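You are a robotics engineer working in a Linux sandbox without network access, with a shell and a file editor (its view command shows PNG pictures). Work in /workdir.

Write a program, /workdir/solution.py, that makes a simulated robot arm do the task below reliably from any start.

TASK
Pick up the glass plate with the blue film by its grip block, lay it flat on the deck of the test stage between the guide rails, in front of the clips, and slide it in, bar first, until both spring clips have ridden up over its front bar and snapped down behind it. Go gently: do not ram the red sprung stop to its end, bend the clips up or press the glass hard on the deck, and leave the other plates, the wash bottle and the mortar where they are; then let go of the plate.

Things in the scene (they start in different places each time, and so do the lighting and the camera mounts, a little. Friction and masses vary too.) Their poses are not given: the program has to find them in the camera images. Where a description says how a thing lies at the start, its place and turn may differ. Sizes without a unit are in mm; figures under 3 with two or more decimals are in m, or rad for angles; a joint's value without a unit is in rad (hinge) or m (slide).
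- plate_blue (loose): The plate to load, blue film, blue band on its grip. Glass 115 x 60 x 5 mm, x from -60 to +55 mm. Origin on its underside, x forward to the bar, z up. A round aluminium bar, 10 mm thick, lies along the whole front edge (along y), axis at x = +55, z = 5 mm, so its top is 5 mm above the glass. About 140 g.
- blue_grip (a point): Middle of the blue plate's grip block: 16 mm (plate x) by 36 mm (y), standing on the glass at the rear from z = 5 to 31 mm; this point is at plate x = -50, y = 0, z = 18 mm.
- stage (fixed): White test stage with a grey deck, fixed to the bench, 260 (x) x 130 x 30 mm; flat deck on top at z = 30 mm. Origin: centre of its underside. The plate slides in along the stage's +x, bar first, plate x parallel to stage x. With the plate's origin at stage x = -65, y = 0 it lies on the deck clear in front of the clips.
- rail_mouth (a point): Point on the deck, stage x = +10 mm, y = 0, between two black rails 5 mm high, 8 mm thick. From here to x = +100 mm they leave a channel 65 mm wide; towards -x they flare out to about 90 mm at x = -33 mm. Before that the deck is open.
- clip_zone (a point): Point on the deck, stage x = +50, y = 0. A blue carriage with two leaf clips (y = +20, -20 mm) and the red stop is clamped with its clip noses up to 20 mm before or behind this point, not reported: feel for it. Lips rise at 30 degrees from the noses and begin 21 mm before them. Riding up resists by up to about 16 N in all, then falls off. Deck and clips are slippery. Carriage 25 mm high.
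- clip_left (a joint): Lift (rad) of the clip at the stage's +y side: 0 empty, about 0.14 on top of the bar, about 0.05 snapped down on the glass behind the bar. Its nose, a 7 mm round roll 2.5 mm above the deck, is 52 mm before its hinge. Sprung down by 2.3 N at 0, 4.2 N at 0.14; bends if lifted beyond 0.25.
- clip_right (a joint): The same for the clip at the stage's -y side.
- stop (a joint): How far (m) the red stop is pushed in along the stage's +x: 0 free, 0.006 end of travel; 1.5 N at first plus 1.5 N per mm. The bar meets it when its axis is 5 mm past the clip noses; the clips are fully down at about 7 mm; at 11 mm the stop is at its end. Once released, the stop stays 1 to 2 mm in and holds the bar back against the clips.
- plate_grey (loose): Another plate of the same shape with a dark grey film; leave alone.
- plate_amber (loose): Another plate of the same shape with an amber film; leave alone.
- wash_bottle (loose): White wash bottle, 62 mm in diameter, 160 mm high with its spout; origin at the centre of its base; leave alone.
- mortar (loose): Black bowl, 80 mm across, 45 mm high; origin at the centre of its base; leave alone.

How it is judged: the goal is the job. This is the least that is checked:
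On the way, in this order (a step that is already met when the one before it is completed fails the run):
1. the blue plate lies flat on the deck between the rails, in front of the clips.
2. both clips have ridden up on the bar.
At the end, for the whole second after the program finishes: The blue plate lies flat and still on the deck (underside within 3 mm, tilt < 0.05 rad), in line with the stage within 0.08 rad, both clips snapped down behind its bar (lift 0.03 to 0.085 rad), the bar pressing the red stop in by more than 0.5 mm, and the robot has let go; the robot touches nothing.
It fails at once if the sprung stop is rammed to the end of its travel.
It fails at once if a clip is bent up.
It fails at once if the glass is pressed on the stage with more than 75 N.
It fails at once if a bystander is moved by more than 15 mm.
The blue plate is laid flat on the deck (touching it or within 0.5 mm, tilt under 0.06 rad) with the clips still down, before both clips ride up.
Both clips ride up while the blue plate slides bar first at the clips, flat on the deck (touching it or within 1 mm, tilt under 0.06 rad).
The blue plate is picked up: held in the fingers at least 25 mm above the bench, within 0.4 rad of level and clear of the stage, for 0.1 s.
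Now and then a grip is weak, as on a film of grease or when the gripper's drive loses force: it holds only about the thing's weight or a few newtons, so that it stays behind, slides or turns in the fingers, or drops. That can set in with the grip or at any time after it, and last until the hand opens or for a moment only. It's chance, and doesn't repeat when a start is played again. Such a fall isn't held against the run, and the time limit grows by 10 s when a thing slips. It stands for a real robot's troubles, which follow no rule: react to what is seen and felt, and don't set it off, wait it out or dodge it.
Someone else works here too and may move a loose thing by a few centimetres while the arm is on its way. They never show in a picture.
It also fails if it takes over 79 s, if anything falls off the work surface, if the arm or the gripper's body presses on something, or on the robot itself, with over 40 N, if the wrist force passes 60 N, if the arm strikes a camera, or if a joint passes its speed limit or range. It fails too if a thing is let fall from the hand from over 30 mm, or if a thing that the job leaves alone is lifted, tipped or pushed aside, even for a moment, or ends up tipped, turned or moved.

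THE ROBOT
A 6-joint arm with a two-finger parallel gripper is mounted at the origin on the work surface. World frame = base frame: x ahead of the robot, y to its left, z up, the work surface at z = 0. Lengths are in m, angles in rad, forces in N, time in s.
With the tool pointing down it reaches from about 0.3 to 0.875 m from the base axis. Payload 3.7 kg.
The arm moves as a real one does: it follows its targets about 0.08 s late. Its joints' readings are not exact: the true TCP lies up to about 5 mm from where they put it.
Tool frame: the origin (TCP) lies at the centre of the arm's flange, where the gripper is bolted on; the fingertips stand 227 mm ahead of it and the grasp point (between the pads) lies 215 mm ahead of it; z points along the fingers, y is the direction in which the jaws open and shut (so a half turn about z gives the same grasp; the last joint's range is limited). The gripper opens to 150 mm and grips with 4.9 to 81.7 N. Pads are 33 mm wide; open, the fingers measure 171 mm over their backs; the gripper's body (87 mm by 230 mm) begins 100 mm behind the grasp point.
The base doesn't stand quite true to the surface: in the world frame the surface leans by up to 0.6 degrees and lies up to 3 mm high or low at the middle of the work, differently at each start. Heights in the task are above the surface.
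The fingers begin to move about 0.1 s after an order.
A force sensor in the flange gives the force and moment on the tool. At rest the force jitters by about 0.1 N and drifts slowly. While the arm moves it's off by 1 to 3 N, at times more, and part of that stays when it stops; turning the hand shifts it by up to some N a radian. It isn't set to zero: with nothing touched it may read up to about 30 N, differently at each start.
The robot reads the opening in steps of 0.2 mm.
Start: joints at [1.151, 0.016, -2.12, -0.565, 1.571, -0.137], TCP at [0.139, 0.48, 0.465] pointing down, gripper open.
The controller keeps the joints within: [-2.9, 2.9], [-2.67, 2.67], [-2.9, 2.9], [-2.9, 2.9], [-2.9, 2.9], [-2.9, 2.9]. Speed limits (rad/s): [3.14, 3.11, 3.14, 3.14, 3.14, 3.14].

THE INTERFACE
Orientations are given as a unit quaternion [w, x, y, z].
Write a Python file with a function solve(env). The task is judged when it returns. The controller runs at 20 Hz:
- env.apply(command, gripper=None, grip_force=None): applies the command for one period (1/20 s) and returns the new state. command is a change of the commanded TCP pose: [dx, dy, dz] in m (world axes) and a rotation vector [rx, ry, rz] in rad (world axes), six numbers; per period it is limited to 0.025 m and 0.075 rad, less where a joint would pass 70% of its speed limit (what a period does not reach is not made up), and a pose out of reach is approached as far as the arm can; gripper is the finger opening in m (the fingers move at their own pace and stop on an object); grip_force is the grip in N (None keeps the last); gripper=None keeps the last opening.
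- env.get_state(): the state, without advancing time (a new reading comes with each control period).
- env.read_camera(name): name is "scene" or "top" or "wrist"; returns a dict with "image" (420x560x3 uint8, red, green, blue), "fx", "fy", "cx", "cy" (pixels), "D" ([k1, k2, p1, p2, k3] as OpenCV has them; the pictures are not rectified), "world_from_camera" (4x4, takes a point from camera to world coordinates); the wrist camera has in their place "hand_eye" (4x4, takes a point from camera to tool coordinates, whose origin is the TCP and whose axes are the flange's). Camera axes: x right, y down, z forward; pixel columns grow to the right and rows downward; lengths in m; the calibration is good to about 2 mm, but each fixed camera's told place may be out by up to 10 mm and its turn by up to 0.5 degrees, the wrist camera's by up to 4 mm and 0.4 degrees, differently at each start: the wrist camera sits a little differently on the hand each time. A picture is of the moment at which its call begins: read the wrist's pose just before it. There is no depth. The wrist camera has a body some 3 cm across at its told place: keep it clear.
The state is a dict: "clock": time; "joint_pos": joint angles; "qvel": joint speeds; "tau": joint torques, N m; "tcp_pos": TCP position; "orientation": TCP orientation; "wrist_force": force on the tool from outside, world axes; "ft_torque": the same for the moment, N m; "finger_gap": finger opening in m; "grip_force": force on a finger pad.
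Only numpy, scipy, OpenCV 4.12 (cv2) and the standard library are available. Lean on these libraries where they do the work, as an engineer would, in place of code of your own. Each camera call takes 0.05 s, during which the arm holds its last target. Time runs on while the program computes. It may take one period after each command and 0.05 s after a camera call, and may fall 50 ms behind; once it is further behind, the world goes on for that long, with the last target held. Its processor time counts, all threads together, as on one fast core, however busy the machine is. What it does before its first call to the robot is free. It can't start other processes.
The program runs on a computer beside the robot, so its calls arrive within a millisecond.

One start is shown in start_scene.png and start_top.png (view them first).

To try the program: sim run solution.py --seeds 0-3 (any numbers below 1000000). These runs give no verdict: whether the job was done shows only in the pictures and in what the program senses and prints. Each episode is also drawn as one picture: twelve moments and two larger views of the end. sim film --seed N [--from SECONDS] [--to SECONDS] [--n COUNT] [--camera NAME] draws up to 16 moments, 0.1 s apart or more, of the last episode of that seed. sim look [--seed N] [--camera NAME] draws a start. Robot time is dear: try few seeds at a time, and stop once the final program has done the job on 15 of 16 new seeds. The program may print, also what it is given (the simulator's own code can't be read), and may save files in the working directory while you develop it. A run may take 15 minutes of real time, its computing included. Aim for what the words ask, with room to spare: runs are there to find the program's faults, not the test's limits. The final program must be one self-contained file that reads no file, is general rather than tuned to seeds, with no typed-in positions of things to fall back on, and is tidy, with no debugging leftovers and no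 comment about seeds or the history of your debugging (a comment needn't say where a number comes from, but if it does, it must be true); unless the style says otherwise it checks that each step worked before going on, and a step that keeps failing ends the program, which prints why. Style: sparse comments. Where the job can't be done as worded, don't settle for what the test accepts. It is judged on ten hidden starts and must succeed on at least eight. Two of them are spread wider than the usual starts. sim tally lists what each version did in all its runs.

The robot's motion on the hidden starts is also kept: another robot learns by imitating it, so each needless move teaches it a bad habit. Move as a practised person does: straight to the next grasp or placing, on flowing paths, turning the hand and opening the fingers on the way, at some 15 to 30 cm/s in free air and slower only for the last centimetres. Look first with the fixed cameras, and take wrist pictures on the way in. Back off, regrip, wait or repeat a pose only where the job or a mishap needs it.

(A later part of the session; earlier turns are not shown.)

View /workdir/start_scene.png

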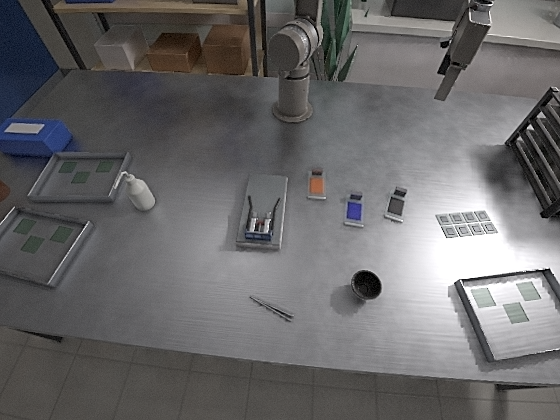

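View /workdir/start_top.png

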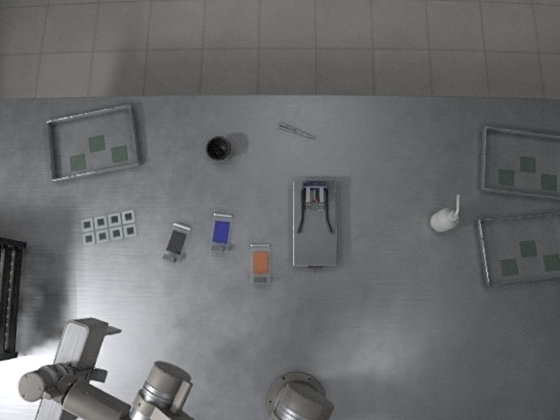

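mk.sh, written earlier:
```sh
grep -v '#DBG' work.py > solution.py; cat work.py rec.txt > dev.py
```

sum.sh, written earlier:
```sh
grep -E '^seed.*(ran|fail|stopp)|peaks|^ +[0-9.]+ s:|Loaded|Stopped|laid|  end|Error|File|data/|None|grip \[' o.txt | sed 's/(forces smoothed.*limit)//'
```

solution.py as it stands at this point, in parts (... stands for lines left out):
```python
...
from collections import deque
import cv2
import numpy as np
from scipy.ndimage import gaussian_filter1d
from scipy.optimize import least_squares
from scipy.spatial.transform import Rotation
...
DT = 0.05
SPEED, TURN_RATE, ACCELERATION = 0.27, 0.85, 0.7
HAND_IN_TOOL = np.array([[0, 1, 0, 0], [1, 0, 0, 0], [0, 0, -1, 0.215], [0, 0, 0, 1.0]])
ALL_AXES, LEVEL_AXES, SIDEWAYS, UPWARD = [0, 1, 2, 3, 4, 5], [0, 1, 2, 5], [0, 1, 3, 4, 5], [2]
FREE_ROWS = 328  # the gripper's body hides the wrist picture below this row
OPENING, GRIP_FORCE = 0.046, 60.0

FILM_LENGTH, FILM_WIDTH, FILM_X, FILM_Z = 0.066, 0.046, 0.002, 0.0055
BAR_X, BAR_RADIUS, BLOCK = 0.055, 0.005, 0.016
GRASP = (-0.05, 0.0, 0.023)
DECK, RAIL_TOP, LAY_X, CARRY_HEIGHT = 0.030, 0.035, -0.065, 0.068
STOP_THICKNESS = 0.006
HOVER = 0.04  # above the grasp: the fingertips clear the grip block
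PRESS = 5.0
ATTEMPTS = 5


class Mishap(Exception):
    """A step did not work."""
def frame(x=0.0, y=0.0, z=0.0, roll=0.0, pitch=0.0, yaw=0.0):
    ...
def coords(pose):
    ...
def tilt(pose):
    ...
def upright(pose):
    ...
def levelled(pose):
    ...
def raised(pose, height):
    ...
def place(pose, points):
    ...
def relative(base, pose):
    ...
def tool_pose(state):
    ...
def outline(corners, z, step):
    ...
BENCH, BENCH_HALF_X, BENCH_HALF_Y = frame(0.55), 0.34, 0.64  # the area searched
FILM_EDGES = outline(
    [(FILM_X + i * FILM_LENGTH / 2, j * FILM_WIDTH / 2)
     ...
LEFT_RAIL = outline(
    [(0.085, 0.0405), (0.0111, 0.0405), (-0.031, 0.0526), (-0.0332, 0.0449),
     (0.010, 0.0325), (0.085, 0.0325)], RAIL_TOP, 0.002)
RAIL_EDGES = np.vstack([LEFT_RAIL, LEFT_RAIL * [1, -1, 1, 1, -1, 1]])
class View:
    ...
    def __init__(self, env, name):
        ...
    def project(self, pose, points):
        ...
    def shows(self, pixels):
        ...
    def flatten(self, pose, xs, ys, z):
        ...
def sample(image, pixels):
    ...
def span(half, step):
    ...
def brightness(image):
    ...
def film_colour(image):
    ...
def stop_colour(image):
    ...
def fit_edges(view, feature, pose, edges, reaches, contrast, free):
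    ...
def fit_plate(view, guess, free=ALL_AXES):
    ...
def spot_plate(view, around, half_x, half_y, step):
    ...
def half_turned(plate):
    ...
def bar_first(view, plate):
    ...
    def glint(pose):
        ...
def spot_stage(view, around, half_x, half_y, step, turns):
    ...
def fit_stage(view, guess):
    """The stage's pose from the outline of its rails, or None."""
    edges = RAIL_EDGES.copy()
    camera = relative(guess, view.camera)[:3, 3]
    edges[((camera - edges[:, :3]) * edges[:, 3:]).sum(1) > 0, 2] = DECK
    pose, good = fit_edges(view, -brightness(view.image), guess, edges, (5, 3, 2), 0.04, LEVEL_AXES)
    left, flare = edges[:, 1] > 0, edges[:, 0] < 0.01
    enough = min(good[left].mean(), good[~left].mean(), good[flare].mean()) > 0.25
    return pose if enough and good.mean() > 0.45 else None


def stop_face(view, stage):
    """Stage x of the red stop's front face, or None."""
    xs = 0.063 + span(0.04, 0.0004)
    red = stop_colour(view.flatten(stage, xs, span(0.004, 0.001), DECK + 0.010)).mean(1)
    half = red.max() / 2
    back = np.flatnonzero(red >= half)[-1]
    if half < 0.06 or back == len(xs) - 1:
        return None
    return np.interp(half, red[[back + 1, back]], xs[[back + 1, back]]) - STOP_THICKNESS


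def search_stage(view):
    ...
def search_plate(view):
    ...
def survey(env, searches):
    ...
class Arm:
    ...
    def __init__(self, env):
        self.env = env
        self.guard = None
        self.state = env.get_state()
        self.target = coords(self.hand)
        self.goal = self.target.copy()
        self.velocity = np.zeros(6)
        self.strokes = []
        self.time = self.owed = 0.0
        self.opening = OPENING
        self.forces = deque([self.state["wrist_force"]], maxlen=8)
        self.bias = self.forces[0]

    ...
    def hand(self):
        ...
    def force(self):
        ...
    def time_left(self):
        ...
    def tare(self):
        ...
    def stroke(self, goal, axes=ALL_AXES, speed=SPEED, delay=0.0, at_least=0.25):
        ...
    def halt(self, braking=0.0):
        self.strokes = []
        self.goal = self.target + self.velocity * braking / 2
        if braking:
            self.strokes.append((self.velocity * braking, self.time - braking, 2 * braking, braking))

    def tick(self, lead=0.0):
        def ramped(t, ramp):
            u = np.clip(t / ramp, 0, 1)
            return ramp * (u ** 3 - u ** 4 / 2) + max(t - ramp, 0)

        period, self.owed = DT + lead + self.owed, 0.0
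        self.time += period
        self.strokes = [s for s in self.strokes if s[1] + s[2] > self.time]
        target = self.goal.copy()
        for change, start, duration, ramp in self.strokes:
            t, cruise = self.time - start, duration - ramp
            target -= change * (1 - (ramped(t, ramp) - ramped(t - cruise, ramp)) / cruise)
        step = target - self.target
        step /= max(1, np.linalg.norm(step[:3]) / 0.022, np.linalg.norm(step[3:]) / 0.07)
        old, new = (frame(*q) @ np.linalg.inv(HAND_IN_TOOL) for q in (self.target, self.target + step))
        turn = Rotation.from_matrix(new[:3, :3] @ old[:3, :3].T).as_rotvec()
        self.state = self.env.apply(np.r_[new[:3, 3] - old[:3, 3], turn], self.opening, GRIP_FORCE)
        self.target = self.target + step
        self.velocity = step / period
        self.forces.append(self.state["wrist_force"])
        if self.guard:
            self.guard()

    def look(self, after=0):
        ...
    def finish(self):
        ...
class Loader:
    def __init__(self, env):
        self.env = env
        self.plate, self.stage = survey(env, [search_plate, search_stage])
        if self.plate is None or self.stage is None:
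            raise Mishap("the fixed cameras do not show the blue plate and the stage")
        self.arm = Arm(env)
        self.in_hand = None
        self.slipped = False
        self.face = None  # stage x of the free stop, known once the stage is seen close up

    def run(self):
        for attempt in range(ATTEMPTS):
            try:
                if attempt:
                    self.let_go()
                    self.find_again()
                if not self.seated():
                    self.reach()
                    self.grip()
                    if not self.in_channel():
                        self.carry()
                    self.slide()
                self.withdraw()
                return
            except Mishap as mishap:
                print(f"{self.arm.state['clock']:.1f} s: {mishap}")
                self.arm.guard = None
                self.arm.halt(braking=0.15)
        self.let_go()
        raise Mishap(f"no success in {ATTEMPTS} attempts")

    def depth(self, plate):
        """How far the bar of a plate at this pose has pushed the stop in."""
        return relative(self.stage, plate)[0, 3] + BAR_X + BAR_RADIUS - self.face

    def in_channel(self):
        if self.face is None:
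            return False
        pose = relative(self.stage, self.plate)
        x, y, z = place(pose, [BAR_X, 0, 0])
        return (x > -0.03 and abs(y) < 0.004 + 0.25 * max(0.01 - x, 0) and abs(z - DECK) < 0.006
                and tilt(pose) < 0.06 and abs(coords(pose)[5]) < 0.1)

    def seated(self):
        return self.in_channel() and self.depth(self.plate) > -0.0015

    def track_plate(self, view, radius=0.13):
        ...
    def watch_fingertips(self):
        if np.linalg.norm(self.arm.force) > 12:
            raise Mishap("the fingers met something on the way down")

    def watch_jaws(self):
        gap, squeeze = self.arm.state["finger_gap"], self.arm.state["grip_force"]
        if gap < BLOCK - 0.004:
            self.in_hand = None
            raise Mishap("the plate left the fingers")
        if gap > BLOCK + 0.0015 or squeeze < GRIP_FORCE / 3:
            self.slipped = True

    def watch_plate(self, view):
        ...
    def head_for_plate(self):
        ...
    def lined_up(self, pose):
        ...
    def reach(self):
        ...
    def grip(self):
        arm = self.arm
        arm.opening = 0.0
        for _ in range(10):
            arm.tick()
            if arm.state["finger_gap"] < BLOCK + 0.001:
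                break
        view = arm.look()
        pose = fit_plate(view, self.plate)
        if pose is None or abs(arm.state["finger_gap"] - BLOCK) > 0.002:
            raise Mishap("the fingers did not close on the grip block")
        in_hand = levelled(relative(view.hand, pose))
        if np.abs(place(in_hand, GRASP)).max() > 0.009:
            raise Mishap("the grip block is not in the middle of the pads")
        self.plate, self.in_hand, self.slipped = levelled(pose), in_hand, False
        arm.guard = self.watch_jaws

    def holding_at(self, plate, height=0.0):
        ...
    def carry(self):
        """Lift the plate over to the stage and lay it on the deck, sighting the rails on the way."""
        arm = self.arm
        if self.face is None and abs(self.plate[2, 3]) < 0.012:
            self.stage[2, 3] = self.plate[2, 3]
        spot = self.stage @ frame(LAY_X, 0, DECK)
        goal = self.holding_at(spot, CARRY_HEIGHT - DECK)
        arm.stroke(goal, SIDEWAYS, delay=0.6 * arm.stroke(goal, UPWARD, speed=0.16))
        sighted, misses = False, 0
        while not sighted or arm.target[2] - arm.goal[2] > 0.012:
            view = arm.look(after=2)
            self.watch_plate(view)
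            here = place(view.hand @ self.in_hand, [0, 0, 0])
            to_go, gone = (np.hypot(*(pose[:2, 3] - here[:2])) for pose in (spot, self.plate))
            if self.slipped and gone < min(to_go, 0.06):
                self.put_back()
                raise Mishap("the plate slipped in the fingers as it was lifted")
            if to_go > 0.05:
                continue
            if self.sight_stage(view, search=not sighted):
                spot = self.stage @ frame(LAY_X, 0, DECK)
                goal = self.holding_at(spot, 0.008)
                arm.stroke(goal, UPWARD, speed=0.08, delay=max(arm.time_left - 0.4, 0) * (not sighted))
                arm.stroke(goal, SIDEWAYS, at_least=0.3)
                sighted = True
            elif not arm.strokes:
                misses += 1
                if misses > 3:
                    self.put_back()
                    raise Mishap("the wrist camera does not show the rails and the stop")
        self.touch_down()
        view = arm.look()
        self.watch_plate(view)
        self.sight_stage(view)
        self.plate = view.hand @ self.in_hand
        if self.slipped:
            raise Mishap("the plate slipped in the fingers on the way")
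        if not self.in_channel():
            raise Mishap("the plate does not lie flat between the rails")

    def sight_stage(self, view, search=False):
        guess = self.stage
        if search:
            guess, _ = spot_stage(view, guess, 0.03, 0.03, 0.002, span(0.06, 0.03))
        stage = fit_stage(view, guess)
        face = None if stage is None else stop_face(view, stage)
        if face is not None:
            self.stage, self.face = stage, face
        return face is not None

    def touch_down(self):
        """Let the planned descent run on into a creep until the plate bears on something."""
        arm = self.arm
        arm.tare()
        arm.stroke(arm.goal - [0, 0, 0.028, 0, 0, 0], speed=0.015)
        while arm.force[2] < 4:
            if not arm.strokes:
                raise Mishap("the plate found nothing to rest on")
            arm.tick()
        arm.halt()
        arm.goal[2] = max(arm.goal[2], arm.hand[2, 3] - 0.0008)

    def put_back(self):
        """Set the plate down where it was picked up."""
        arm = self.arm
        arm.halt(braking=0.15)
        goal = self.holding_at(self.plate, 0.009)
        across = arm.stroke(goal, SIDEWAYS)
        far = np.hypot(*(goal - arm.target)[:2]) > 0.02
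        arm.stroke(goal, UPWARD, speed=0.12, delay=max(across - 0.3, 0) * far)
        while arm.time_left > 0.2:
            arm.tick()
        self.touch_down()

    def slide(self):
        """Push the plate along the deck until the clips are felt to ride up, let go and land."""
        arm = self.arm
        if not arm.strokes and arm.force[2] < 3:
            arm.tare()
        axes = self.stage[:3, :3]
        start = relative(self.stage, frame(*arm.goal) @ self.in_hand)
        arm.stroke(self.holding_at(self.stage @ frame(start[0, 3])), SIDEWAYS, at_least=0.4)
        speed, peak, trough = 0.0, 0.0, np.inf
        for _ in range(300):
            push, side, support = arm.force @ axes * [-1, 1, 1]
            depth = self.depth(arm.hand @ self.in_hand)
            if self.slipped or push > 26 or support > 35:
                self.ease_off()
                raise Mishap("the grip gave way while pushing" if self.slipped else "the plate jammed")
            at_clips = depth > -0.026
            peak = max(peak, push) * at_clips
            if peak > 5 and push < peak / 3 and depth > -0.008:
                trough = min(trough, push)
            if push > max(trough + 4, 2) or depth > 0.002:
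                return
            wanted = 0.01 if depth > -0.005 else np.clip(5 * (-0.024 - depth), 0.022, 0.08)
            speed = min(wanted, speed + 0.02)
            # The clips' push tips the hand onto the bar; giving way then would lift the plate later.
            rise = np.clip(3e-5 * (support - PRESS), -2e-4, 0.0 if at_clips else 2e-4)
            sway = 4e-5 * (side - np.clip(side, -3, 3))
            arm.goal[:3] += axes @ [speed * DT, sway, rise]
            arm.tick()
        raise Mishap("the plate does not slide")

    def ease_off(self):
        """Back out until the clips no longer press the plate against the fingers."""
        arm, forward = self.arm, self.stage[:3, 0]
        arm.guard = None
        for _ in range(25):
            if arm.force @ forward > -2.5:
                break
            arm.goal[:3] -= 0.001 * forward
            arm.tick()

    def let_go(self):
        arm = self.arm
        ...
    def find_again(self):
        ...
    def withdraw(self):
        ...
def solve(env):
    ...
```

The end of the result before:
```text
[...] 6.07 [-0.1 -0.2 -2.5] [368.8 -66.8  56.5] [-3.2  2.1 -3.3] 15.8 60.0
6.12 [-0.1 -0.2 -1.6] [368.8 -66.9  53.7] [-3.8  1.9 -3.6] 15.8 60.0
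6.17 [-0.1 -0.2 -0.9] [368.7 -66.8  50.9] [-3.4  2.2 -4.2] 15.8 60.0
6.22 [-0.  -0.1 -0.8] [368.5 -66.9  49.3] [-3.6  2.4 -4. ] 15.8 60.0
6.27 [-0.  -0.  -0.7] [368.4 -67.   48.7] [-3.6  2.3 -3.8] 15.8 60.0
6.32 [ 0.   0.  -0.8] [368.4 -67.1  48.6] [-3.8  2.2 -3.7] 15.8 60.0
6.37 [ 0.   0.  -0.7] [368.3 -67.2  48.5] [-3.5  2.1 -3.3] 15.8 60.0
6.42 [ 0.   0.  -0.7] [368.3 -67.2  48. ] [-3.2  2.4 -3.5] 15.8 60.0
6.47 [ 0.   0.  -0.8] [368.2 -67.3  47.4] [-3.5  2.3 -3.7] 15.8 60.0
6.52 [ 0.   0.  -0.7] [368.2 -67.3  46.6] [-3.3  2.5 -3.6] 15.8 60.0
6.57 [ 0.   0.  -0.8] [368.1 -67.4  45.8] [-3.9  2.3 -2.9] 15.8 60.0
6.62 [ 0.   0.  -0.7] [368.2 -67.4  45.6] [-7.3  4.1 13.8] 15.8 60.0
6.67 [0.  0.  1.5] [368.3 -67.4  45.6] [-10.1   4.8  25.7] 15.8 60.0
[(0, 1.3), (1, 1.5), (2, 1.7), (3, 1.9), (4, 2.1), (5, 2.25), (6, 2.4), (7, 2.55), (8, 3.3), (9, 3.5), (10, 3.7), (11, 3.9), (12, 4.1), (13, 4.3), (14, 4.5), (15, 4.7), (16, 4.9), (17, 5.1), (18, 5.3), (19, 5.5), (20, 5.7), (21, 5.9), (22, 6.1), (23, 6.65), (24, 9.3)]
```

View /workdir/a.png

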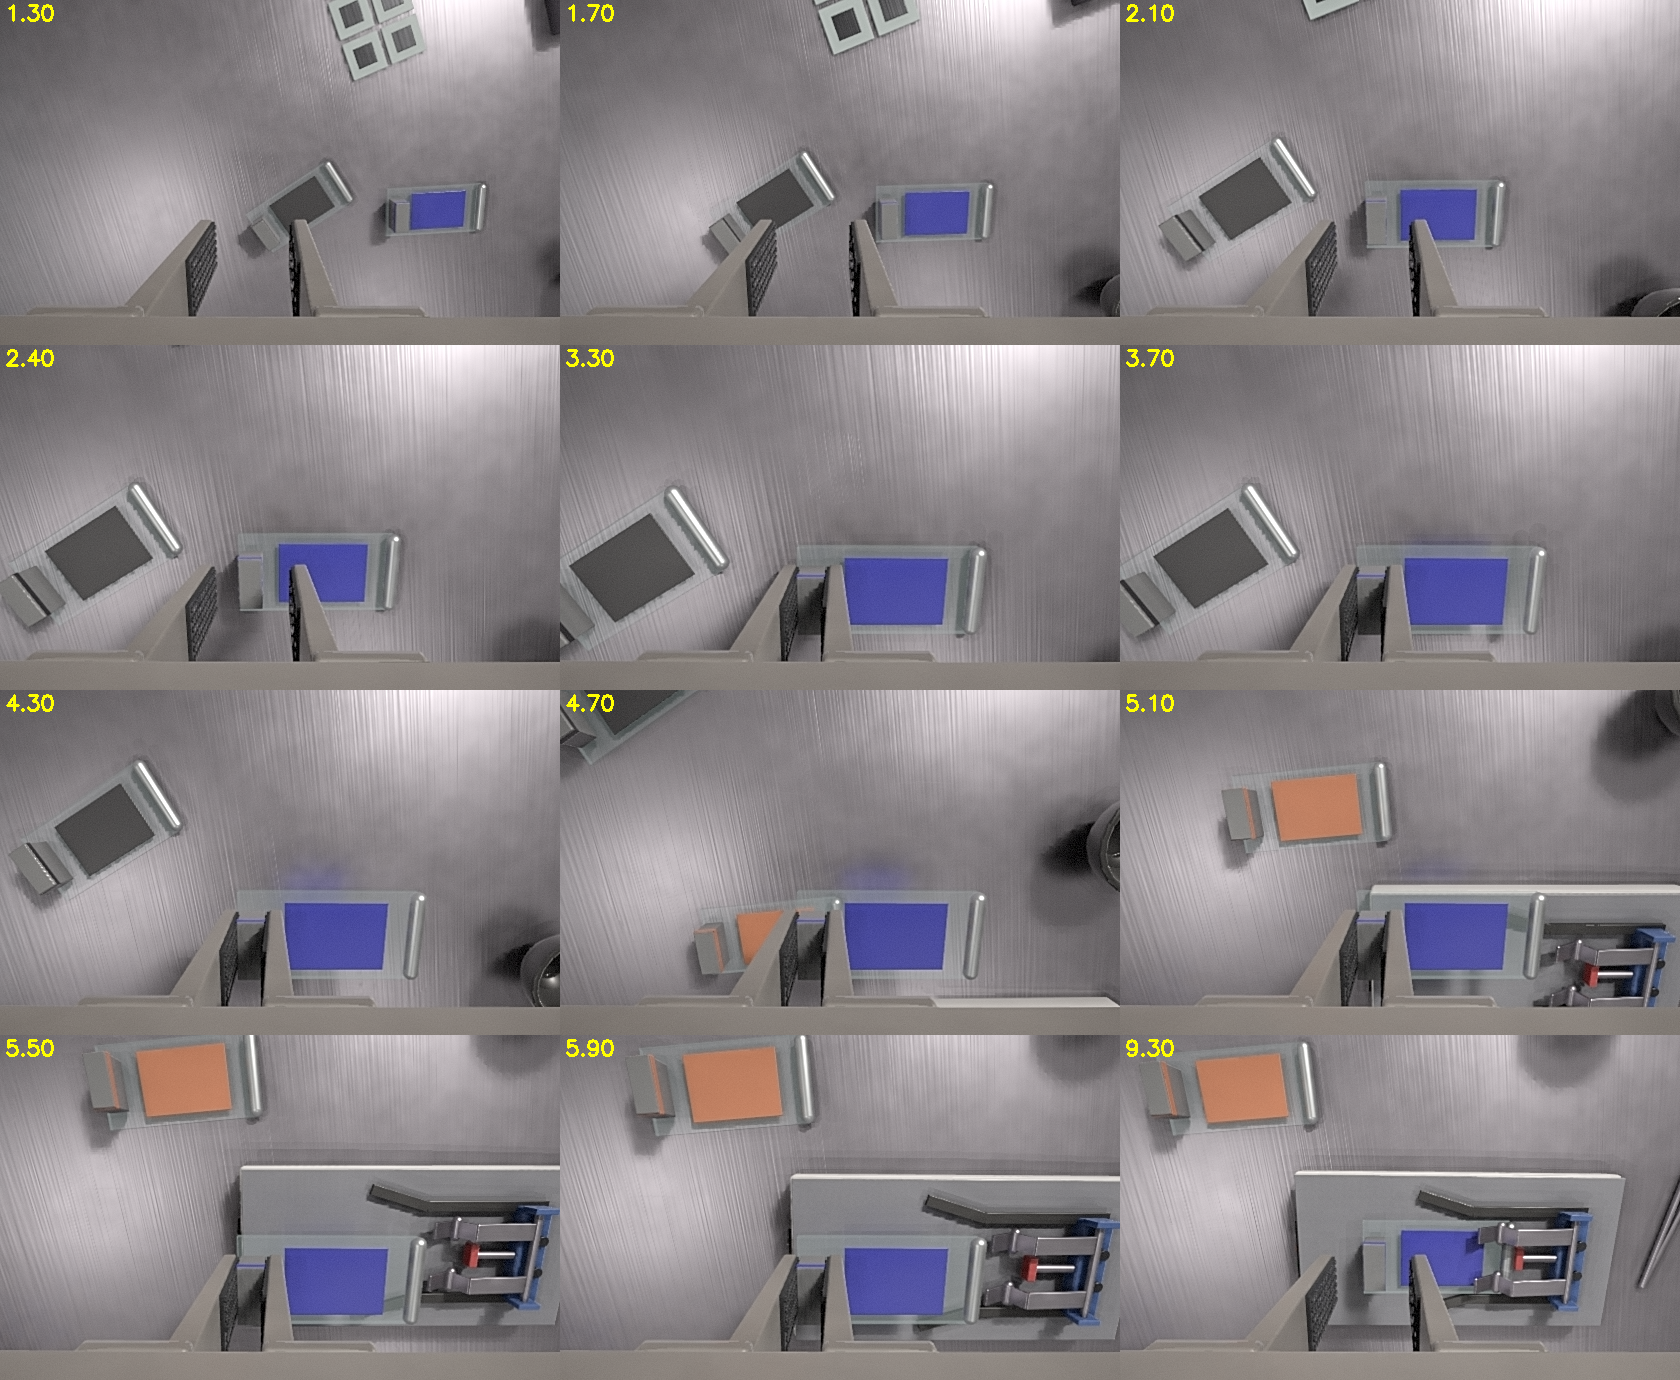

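```bash
cd /workdir; python3 - <<'E'
s=open('work.py').read()
def rep(a,b):
    global s
    assert s.count(a)==1,a
    s=s.replace(a,b)
rep('''    """The stage's pose from the outline of its rails, or None."""''','''    """The stage's pose, at the height of `guess`, from the outline of its rails, or None."""''')
rep("0.04, LEVEL_AXES)","0.04, [0, 1, 5])")
rep('''    enough = min(good[left].mean(), good[~left].mean(), good[flare].mean()) > 0.25
    return pose if enough and good.mean() > 0.45 else None
''','''    return pose if min(good[left & flare].mean(), good[left & ~flare].mean()) > 0.4 else None
''')
rep("BLOCK = 0.055, 0.005, 0.016\n","BLOCK = 0.055, 0.005, 0.016\n")
rep("STOP_THICKNESS = 0.006\n","STOP_THICKNESS, NEAREST_STOP = 0.006, 0.040\n")
rep('''        self.strokes = []
        self.time = self.owed''','''        self.drift = np.zeros(3)  # a steady velocity on top of the strokes
        self.strokes = []
        self.time = self.owed''')
rep('''        self.strokes = []
        self.goal = self.target + self.velocity * braking / 2
        if braking:
            self.strokes.append((self.velocity * braking, self.time - braking, 2 * braking, braking))
''','''        run_out = self.velocity * braking
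        self.strokes = [(run_out, self.time - braking, 2 * braking, braking)] if braking else []
        self.goal = self.target + run_out / 2
        self.drift, self.velocity = np.zeros(3), np.zeros(6)
''')
rep('''        self.time += period
''','''        self.time += period
        self.goal[:3] += self.drift * period
''')
rep('''        self.face = None  # stage x of the free stop, known once the stage is seen close up
''','''        self.weak_ticks = 0
        self.stage_sighted = False
        self.face = None  # stage x of the free stop
''')
rep('''        return relative(self.stage, plate)[0, 3] + BAR_X + BAR_RADIUS - self.face
''','''        return relative(self.stage, plate)[0, 3] + BAR_X + BAR_RADIUS - (self.face or NEAREST_STOP)
''')
rep('''        if self.face is None:
            return False
''','''        if not self.stage_sighted:
            return False
''')
rep("return self.in_channel() and self.depth","return self.face is not None and self.in_channel() and self.depth")
rep('''> 12:
            raise Mishap("the fingers met''','''> 12:
            self.arm.halt()
            self.arm.goal = raised(self.arm.hand, 0.002)
            self.arm.guard = None
            self.arm.tick()
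            self.arm.halt()
            raise Mishap("the fingers met''')
rep('''        if gap > BLOCK + 0.0015 or squeeze < GRIP_FORCE / 3:
''','''        self.weak_ticks = self.weak_ticks + 1 if squeeze < GRIP_FORCE / 3 else 0
        if gap > BLOCK + 0.0015 or self.weak_ticks > 5:
''')
rep("self.plate, self.in_hand, self.slipped = levelled(pose), in_hand, False\n","self.plate, self.in_hand = levelled(pose), in_hand\n        self.slipped, self.weak_ticks = False, 0\n")
rep("if self.face is None and abs(","if not self.stage_sighted and abs(")
rep("goal = self.holding_at(spot, 0.008)","goal = self.holding_at(spot, 0.007)")
rep("the rails and the stop","the rails")
rep('''        self.sight_stage(view)
        self.plate = view.hand @ self.in_hand
''','''        self.plate = view.hand @ self.in_hand
''')
rep('''            raise Mishap("the plate slipped in the fingers on the way")
''','''            raise Mishap("the plate slipped in the fingers on the way")
        step = self.plate[2, 3] - DECK - self.stage[2, 3]
        if abs(step) < 0.009:
            self.stage[2, 3] += step
            self.sight_stage(view)
''')
a=s.index('        stage = fit_stage(view, guess)\n        face ='); b=s.index('    def put_back')
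s=s[:a]+'''        stage = fit_stage(view, guess)
        print('  stage', round(self.arm.state['clock'], 2), None if stage is None else (coords(stage), stop_face(view, stage))) #DBG
        if stage is not None:
            self.stage, self.stage_sighted = stage, True
        return stage is not None

    def touch_down(self):
        """Let the planned descent run on into a creep until the plate bears on something."""
        arm = self.arm
        arm.tare()
        floor = arm.goal[2] - 0.028
        arm.drift[2] = -0.011
        while arm.force[2] < 4:
            if arm.target[2] < floor:
                raise Mishap("the plate found nothing to rest on")
            arm.tick()
        arm.halt()
        arm.goal[2] = max(arm.goal[2], arm.hand[2, 3] - 0.0007)

'''+s[b:]
rep('''            self.stage[2, 3] += step
            self.sight_stage(view)
''','''            self.stage[2, 3] += step
            self.sight_stage(view)
''')
a=s.index('        if not arm.strokes and arm.force[2] < 3:'); b=s.index('    def ease_off')
s=s[:a]+'''        start = relative(self.stage, frame(*arm.goal) @ self.in_hand)
        arm.stroke(self.holding_at(self.stage @ frame(start[0, 3])), SIDEWAYS, at_least=0.4)
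        speed, relief, peak, trough = 0.0, 0.0, 0.0, np.inf
        looked = self.face is not None
        for _ in range(300):
            push, side, support = arm.force @ self.stage[:3, :3] * [-1, 1, 1]
            depth = self.depth(arm.hand @ self.in_hand)
            print(f'  {depth*1e3:.1f} {push:.1f} {side:.1f} {support:.1f} z {arm.goal[2]*1e3:.1f}') #DBG
            if self.slipped or push > 26 or support > 40:
                self.ease_off()
                raise Mishap("the grip gave way while pushing" if self.slipped else "the plate jammed")
            at_clips = depth > -0.026
            peak = max(peak, push) * at_clips
            if push < peak / 3 and peak > 5 and depth > -0.008:
                trough = min(trough, push)
            if push > max(trough + 4, 2) or depth > 0.002:
                arm.halt()
                return
            wanted = 0.01 if depth > -0.005 else np.clip(5 * (-0.024 - depth), 0.022, 0.08)
            speed = min(wanted, speed + 0.02)
            arm.drift = self.stage[:3, :3] @ [speed, 8e-4 * (side - np.clip(side, -3, 3)), 0]
            # Pushing on the clips tips the hand onto the bar: give way, but only while that lasts.
            rise = np.clip(3e-5 * (support - PRESS), -2e-4, 0.0 if at_clips else 2e-4)
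            ease = np.clip(3e-5 * (support - 14), -relief, min(0.001 - relief, 2e-4)) * at_clips
            relief += ease
            arm.goal[2] += rise + ease
            if looked or depth < -0.043:
                arm.tick()
            else:
                self.sight_stop(arm.look())
                looked = self.face is not None
                if not looked and at_clips:
                    raise Mishap("the wrist camera does not show the red stop")
        raise Mishap("the plate does not slide")

'''+s[b:]
# the stop is read whenever the rails are sighted; one more look in the slide only if it was out of frame
rep('''            self.stage, self.stage_sighted = stage, True
''','''            self.stage, self.stage_sighted = stage, True
            self.face = stop_face(view, stage)
''')
rep('''        looked = self.face is not None
        for _''','''        for _''')
rep('''            if looked or depth < -0.043:
                arm.tick()
            else:
                self.sight_stop(arm.look())
                looked = self.face is not None
                if not looked and at_clips:
                    raise Mishap("the wrist camera does not show the red stop")
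''','''            if self.face is not None or depth < -0.036:
                arm.tick()
            else:
                self.sight_stage(arm.look())
                if self.face is None and depth > -0.015:
                    raise Mishap("the wrist camera does not show the red stop")
''')
rep('''        arm, forward = self.arm, self.stage[:3, 0]
        arm.guard = None
''','''        arm, forward = self.arm, self.stage[:3, 0]
        arm.guard = None
        arm.halt()
''')
rep('''                    if not self.in_channel():
                        self.carry()
''','''                    if self.in_channel():
                        self.arm.tare()
                    else:
                        self.carry()
''')
rep('''    if half < 0.06 or back == len(xs) - 1:
''','''    if half < 0.06 or back == len(xs) - 1 or not view.shows(view.project(stage, [xs[back], 0, top])):
''')
rep('''    xs = 0.063 + span(0.04, 0.0004)
    red = stop_colour(view.flatten(stage, xs, span(0.004, 0.001), DECK + 0.010)).mean(1)
''','''    xs, top = 0.063 + span(0.04, 0.0004), DECK + 0.010
    red = stop_colour(view.flatten(stage, xs, span(0.004, 0.001), top)).mean(1)
''')
open('work.py','w').write(s)
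E
sh mk.sh; sim run dev.py --seeds 5,6,9,11,13,14,15,16 > o.txt; sh sum.sh; grep -E '^seed|stage' o.txt | sed 's/array//;s/np.float64//' | cut -c1-100;  for s in 6 11 13; do awk "/^seed $s:/,/data/" o.txt | grep ' z ' | awk '{printf "%s|%s|%s|%s  ", $1,$2,$3,$4}'; echo; done
```

```text
seed 5: ran (11.32 s, 0.07 s of it while the program computed)
  peaks : {'wrist_N': 23.56, 'joint_speed': 0.22}
      grip [ 0.0525 -0.0007 -0.0225  0.0081  0.0044 -0.0061] 0.015753 59.91870939731598
      stage 5.37 None
      laid [-0.064   0.0007  0.0276  0.0018 -0.003   0.0001] [-2.8766  1.1939 11.2168]
      stage 7.07 None
      end [-0.0113  0.0005  0.0285  0.      0.      0.0082] 0.002270109659309419
    Loaded: the bar holds the stop 2.2 mm in.
    data/run_1799215093552047770.pkl
seed 6: ran (11.9 s, 0.05 s of it while the program computed)
  peaks : {'wrist_N': 12.24, 'joint_speed': 0.23}
      grip [ 0.0525  0.0004 -0.0219 -0.0014  0.0014  0.002 ] 0.015753 59.90051329135895
      stage 5.75 None
      stage 6.15 None
      laid [-0.0643  0.0001  0.0293  0.0007 -0.0022  0.    ] [-1.075  -0.2595  6.0804]
      stage 7.25 (array([ 0.5959, -0.0464,  0.0024,  0.    ,  0.    , -0.0664]), None)
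      end [0.0234 0.0009 0.0285 0.     0.     0.0009] 0.0019934319579483356
    Loaded: the bar holds the stop 2.5 mm in.
    data/run_1799215096993006166.pkl
seed 9: ran (13.22 s, 0.07 s of it while the program computed)
  peaks : {'wrist_N': 20.23, 'joint_speed': 0.29}; upsets: ['plate_blue was moved 22 mm at 2.0 s']
      grip [ 0.0531 -0.0005 -0.0221  0.0054  0.0076 -0.0016] 0.015753 59.907479882240295
      stage 6.08 None
      stage 6.67 None
      laid [-0.0641 -0.0001  0.0321 -0.0005 -0.0023  0.0002] [-0.8336 -0.0697  8.8246]
    7.4 s: the plate slipped in the fingers on the way
      grip [ 0.0531 -0.0007 -0.0229  0.008   0.0029 -0.0022] 0.015753 59.9595308303833
      end [ 0.0145  0.0011  0.0299  0.      0.     -0.0068] 0.003333815954880845
    Loaded: the bar holds the stop 3.7 mm in.
    data/run_1799215106306243725.pkl
seed 11: ran (10.51 s, 0.06 s of it while the program computed)
  peaks : {'wrist_N': 24.14, 'joint_speed': 0.37}
      grip [ 0.0532 -0.0005 -0.0225  0.0005 -0.0087 -0.003 ] 0.015753 59.98558580875397
      stage 5.11 None
      stage 5.51 None
      laid [-0.0634  0.0004  0.0317  0.001  -0.0053  0.0004] [-4.3381  1.5207 22.724 ]
      stage 6.46 None
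      end [-0.0103  0.0009  0.0301  0.      0.     -0.0083] 0.0013871600808567572
    Loaded: the bar holds the stop 1.6 mm in.
    data/run_1799215101703021795.pkl
seed 13: ran (11.47 s, 0.07 s of it while the program computed)
  peaks : {'wrist_N': 24.1, 'joint_speed': 0.21}; upsets: ['plate_blue was moved 32 mm at 1.8 s']
      grip [ 0.0537 -0.0004 -0.0222  0.0121 -0.0041 -0.0001] 0.015753 59.91824269294739
      stage 5.72 None
      stage 6.12 None
      laid [-0.0642  0.0003  0.0296  0.0012 -0.0023 -0.0003] [-0.9989 -0.0481  8.3284]
      stage 7.22 None
      end [-0.0106  0.001   0.028   0.      0.     -0.0067] 0.0025907998397033186
    Loaded: the bar holds the stop 3.5 mm in.
    data/run_1799215109848916798.pkl
seed 14: ran (32.35 s)
  peaks : {'wrist_N': 19.48, 'joint_speed': 0.4}
      grip [ 0.0522 -0.0002 -0.0229  0.0068 -0.0043 -0.0011] 0.015753 59.99371290206909
      stage 5.65 None
      stage 5.85 None
      stage 6.05 None
      stage 6.25 None
      stage 6.45 None
      stage 6.65 None
    9.5 s: the wrist camera does not show the rails
      grip [ 0.0522  0.     -0.0228  0.0047 -0.0019 -0.0008] 0.015753 59.99878406524658
      stage 12.6 None
      stage 12.8 None
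      stage 13.0 None
      stage 13.2 None
      stage 13.4 None
      stage 13.6 None
    16.4 s: the wrist camera does not show the rails
      grip [ 0.0522  0.0001 -0.0227  0.0099 -0.0037 -0.0002] 0.015753 59.99931514263153
      stage 19.55 None
      stage 19.75 None
      stage 19.95 None
      stage 20.15 None
      stage 20.35 None
      stage 20.55 None
    23.4 s: the wrist camera does not show the rails
      grip [ 0.0522 -0.     -0.023   0.0045 -0.0044  0.0005] 0.015753 59.99929904937744
      stage 26.5 None
      stage 26.9 None
      stage 27.1 None
      laid [-0.0641 -0.0006  0.0309 -0.0014 -0.0028  0.0002] [-2.3662  1.7917 13.5257]
      stage 27.9 None
      end [ 0.0105 -0.0001  0.0299  0.      0.      0.0006] 0.0013478772600439837
    Loaded: the bar holds the stop 1.2 mm in.
    data/run_1799215132739690515.pkl
seed 15: ran (19.9 s)
  peaks : {'wrist_N': 21.28, 'joint_speed': 0.27}
      grip [ 0.0475 -0.0004 -0.0218  0.0087 -0.0017 -0.0009] 0.015753 59.9844753742218
      stage 5.5 None
      stage 5.7 None
      stage 5.9 None
      stage 6.1 None
      stage 6.3 None
      stage 6.5 None
    9.9 s: the wrist camera does not show the rails
      grip [ 0.0475  0.0002 -0.0222  0.0073 -0.0007 -0.001 ] 0.015753 59.9832022190094
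      stage 13.65 None
      stage 14.05 None
      laid [-0.0643  0.0001  0.0268  0.0006 -0.0021 -0.    ] [-1.157   0.4243  8.9998]
      stage 15.35 None
      end [ 0.0087  0.0012  0.0292  0.      0.     -0.0064] 0.0007814180967589818
    Loaded: the bar holds the stop 1.3 mm in.
    data/run_1799215131927478082.pkl
seed 16: ran (11.55 s)
  peaks : {'wrist_N': 22.95, 'joint_speed': 0.26}; upsets: ['plate_blue was moved 20 mm at 1.5 s']
      grip [ 0.0509 -0.0005 -0.023  -0.0055 -0.0021 -0.0014] 0.015753 59.97478365898132
      stage 5.65 None
      stage 6.05 None
      laid [-0.0638  0.0006  0.032   0.0016 -0.0038  0.0003] [-1.7796  0.5801 13.3375]
      end [0.0098 0.0008 0.0292 0.     0.     0.0193] 0.0018851701269622934
    Loaded: the bar holds the stop 2.1 mm in.
    data/run_1799215120739404554.pkl
seed 5: ran (11.32 s, 0.07 s of it while the program computed)
      stage 5.37 None
      stage 5.57 (([ 0.6218,  0.0146, -0.0026,  0.    ,  0.    , -0.1419]), (0.046236476269188975))
      stage 5.77 (([ 0.6214,  0.0146, -0.0026,  0.    ,  0.    , -0.1468]), (0.046731650572135644))
      stage 5.97 (([ 0.6214,  0.0146, -0.0026,  0.    ,  0.    , -0.1471]), (0.04653630387818026))
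      stage 7.07 None
seed 6: ran (11.9 s, 0.05 s of it while the program computed)
      stage 5.75 None
      stage 5.95 (([ 0.5944, -0.0458,  0.0031,  0.    ,  0.    , -0.0713]), (0.08143915375295029))
      stage 6.15 None
      stage 6.35 (([ 0.5944, -0.0459,  0.0031,  0.    ,  0.    , -0.0692]), (0.08162065049977889))
      stage 7.25 (([ 0.5959, -0.0464,  0.0024,  0.    ,  0.    , -0.0664]), None)
      stage 7.65 (([ 0.5958, -0.0465,  0.0024,  0.    ,  0.    , -0.0675]), (0.08086885867205722))
seed 9: ran (13.22 s, 0.07 s of it while the program computed)
      stage 6.08 None
      stage 6.28 (([ 0.6002, -0.1983, -0.0024,  0.    ,  0.    ,  0.1807]), (0.06696708475031471))
      stage 6.47 (([ 0.5961, -0.1972, -0.0024,  0.    ,  0.    ,  0.1781]), (0.07080823330621785))
      stage 6.67 None
seed 11: ran (10.51 s, 0.06 s of it while the program computed)
      stage 5.11 None
      stage 5.31 (([ 0.4847, -0.1019, -0.0084,  0.    ,  0.    , -0.27  ]), (0.044990819914100255))
      stage 5.51 None
      stage 5.71 (([ 0.4815, -0.0997, -0.0084,  0.    ,  0.    , -0.2773]), (0.04813889131213133))
      stage 6.46 None
seed 13: ran (11.47 s, 0.07 s of it while the program computed)
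      stage 5.72 None
      stage 5.92 (([ 0.6148, -0.1218, -0.0004,  0.    ,  0.    , -0.1392]), (0.04638358184722938))
      stage 6.12 None
      stage 6.33 (([ 0.6151, -0.1218, -0.0004,  0.    ,  0.    , -0.1428]), (0.04595679025654518))
      stage 7.22 None
seed 14: ran (32.35 s)
      stage 5.65 None
      stage 5.85 None
      stage 6.05 None
      stage 6.25 None
      stage 6.45 None
      stage 6.65 None
      stage 12.6 None
      stage 12.8 None
      stage 13.0 None
      stage 13.2 None
      stage 13.4 None
      stage 13.6 None
      stage 19.55 None
      stage 19.75 None
      stage 19.95 None
      stage 20.15 None
      stage 20.35 None
      stage 20.55 None
      stage 26.5 None
      stage 26.7 (([ 0.5212, -0.2147, -0.0023,  0.    ,  0.    ,  0.2117]), (0.06935023734642251))
      stage 26.9 None
      stage 27.1 None
      stage 27.9 None
seed 15: ran (19.9 s)
      stage 5.5 None
      stage 5.7 None
      stage 5.9 None
      stage 6.1 None
      stage 6.3 None
      stage 6.5 None
      stage 13.65 None
      stage 13.85 (([ 0.5266, -0.1621, -0.0003,  0.    ,  0.    , -0.2757]), (0.06742088244961834))
      stage 14.05 None
      stage 14.25 (([ 0.5261, -0.1605, -0.0003,  0.    ,  0.    , -0.2795]), (0.06740600807020768))
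      stage 15.35 None
seed 16: ran (11.55 s)
      stage 5.65 None
      stage 5.85 (([ 0.5949, -0.0651,  0.001 ,  0.    ,  0.    , -0.0921]), (0.06759858251444882))
      stage 6.05 None
      stage 6.25 (([ 0.595 , -0.0654,  0.001 ,  0.    ,  0.    , -0.0936]), (0.06757474345607083))
      stage 7.0 (([ 0.5937, -0.0649,  0.003 ,  0.    ,  0.    , -0.1002]), (0.06769516489963402))
seed 5 drawn, picture: /workdir/pics/film_35_5.png
seed 6 drawn, picture: /workdir/pics/film_35_6.png
seed 9 drawn, picture: /workdir/pics/film_35_9.png
seed 11 drawn, picture: /workdir/pics/film_35_11.png
seed 13 drawn, picture: /workdir/pics/film_35_13.png
seed 14 drawn, picture: /workdir/pics/film_35_14.png
seed 15 drawn, picture: /workdir/pics/film_35_15.png
seed 16 drawn, picture: /workdir/pics/film_35_16.png
-45.8|1.1|-0.3|6.1  -45.9|-0.0|-0.3|6.5  -45.8|1.6|-0.2|6.4  -44.8|1.3|-0.1|2.0  -42.6|1.2|-0.9|-0.2  -39.1|0.6|-0.7|-0.5  -34.7|0.5|-0.7|-0.4  -71.0|-0.1|-0.2|-0.3  -64.3|-0.2|-0.4|-0.1  -61.8|2.4|-0.5|5.6  -57.8|1.2|0.1|3.1  -53.6|0.8|-0.9|2.4  -49.4|0.8|-0.5|2.7  -45.2|0.4|-0.8|3.0  -41.2|1.3|-0.7|3.5  -37.2|1.8|-0.9|4.6  -33.2|1.8|-0.7|4.4  -29.6|0.8|-0.7|4.0  -26.7|-0.1|-0.1|2.8  -24.7|1.1|-0.2|4.4  -23.5|1.3|-0.1|5.9  -22.7|1.5|-0.0|5.8  -21.9|2.3|0.1|6.0  -21.2|3.3|0.0|5.9  -20.4|4.2|-0.2|6.3  -19.6|6.4|0.1|7.0  -18.9|6.9|0.4|6.4  -18.1|7.2|0.1|6.2  -17.3|7.8|-0.0|6.3  -16.3|8.5|-0.1|5.7  -15.4|9.3|-0.4|6.4  -14.5|9.7|-0.8|6.1  -13.6|10.5|0.3|6.0  -12.7|10.9|0.5|6.0  -11.8|11.7|-0.0|5.9  -10.9|11.2|-0.3|5.5  -9.8|10.4|-0.3|4.4  -8.6|7.6|-0.9|0.7  -7.3|5.0|-1.0|-1.2  -6.0|2.6|-1.2|-2.7  -4.3|0.7|-0.9|-3.9  -2.4|-1.8|-1.1|-4.0  -0.5|-3.7|-0.9|-3.7  0.9|-3.0|-1.1|-2.7  1.5|-2.5|-0.4|-0.5  2.0|-1.8|-0.4|1.9  
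-51.5|4.6|0.3|22.7  -51.8|-1.6|0.3|7.5  -51.7|3.8|0.8|14.9  -50.6|4.4|1.1|14.0  -48.4|3.0|0.9|11.3  -45.2|2.6|1.0|8.3  -41.3|0.5|1.4|2.2  -37.2|0.3|0.9|0.3  -33.2|-1.2|0.5|0.7  -29.3|-1.0|0.8|0.8  -26.2|0.1|0.3|2.0  -24.0|0.8|0.7|4.3  -22.7|2.2|0.4|8.1  -21.8|3.4|0.4|10.3  -21.1|10.8|-0.3|20.0  -20.4|10.9|0.2|20.2  -19.7|11.3|0.2|19.0  -18.9|10.9|0.4|16.5  -18.0|11.3|-0.2|15.3  -17.1|11.9|-0.4|15.3  -16.2|13.0|-0.0|16.5  -15.2|14.2|-0.1|18.3  -14.3|15.4|-0.4|18.5  -13.4|16.5|0.1|19.8  -12.5|15.5|-0.0|17.2  -11.5|14.9|-0.4|16.1  -10.3|10.0|-0.2|10.1  -8.8|6.9|0.2|5.3  -7.3|4.5|-0.3|2.2  -5.8|2.5|0.5|-0.4  -4.2|0.5|-0.1|-1.0  -2.4|-2.2|0.2|-0.7  -0.8|-1.9|0.4|2.8  0.2|-1.8|0.3|6.8  0.7|4.3|-0.4|15.1  
-50.2|1.0|-0.2|8.3  -50.2|1.2|-0.7|8.0  -49.8|0.9|-0.8|5.6  -48.7|0.6|-0.6|1.9  -46.5|0.4|-0.5|2.0  -43.0|0.2|-0.6|1.3  -38.7|0.1|-1.0|-0.2  -34.3|0.2|-0.7|0.8  -30.1|-0.1|0.1|1.8  -26.7|-0.6|0.2|2.4  -24.4|-0.6|-0.3|4.2  -23.0|1.1|0.2|5.9  -22.2|1.9|0.0|7.0  -21.3|1.6|-0.2|6.4  -20.4|2.6|-0.5|6.8  -19.5|5.1|-0.1|10.9  -18.6|10.5|-0.0|16.7  -17.8|11.0|-0.3|16.6  -16.9|11.3|-0.4|16.3  -16.0|11.7|-0.3|16.4  -15.0|12.8|0.2|16.7  -14.1|13.2|0.3|17.2  -13.2|14.0|0.1|17.7  -12.2|14.9|0.0|18.1  -11.3|16.2|0.1|18.7  -10.4|15.7|-0.6|17.3  -9.5|15.4|-0.0|16.3  -8.4|11.4|-0.8|11.0  -7.2|8.3|-0.8|7.9  -5.8|5.9|-1.2|6.6  -4.4|4.3|-0.9|5.6  -3.0|2.5|-0.6|4.4  -1.6|1.1|-0.5|3.8  -0.6|0.0|-0.3|4.1  0.2|-1.5|-0.3|4.2  0.8|-2.8|-0.0|3.4  1.3|-0.8|-0.0|5.9  1.7|-0.3|-0.4|6.4  2.2|-0.1|-0.2|6.3
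```

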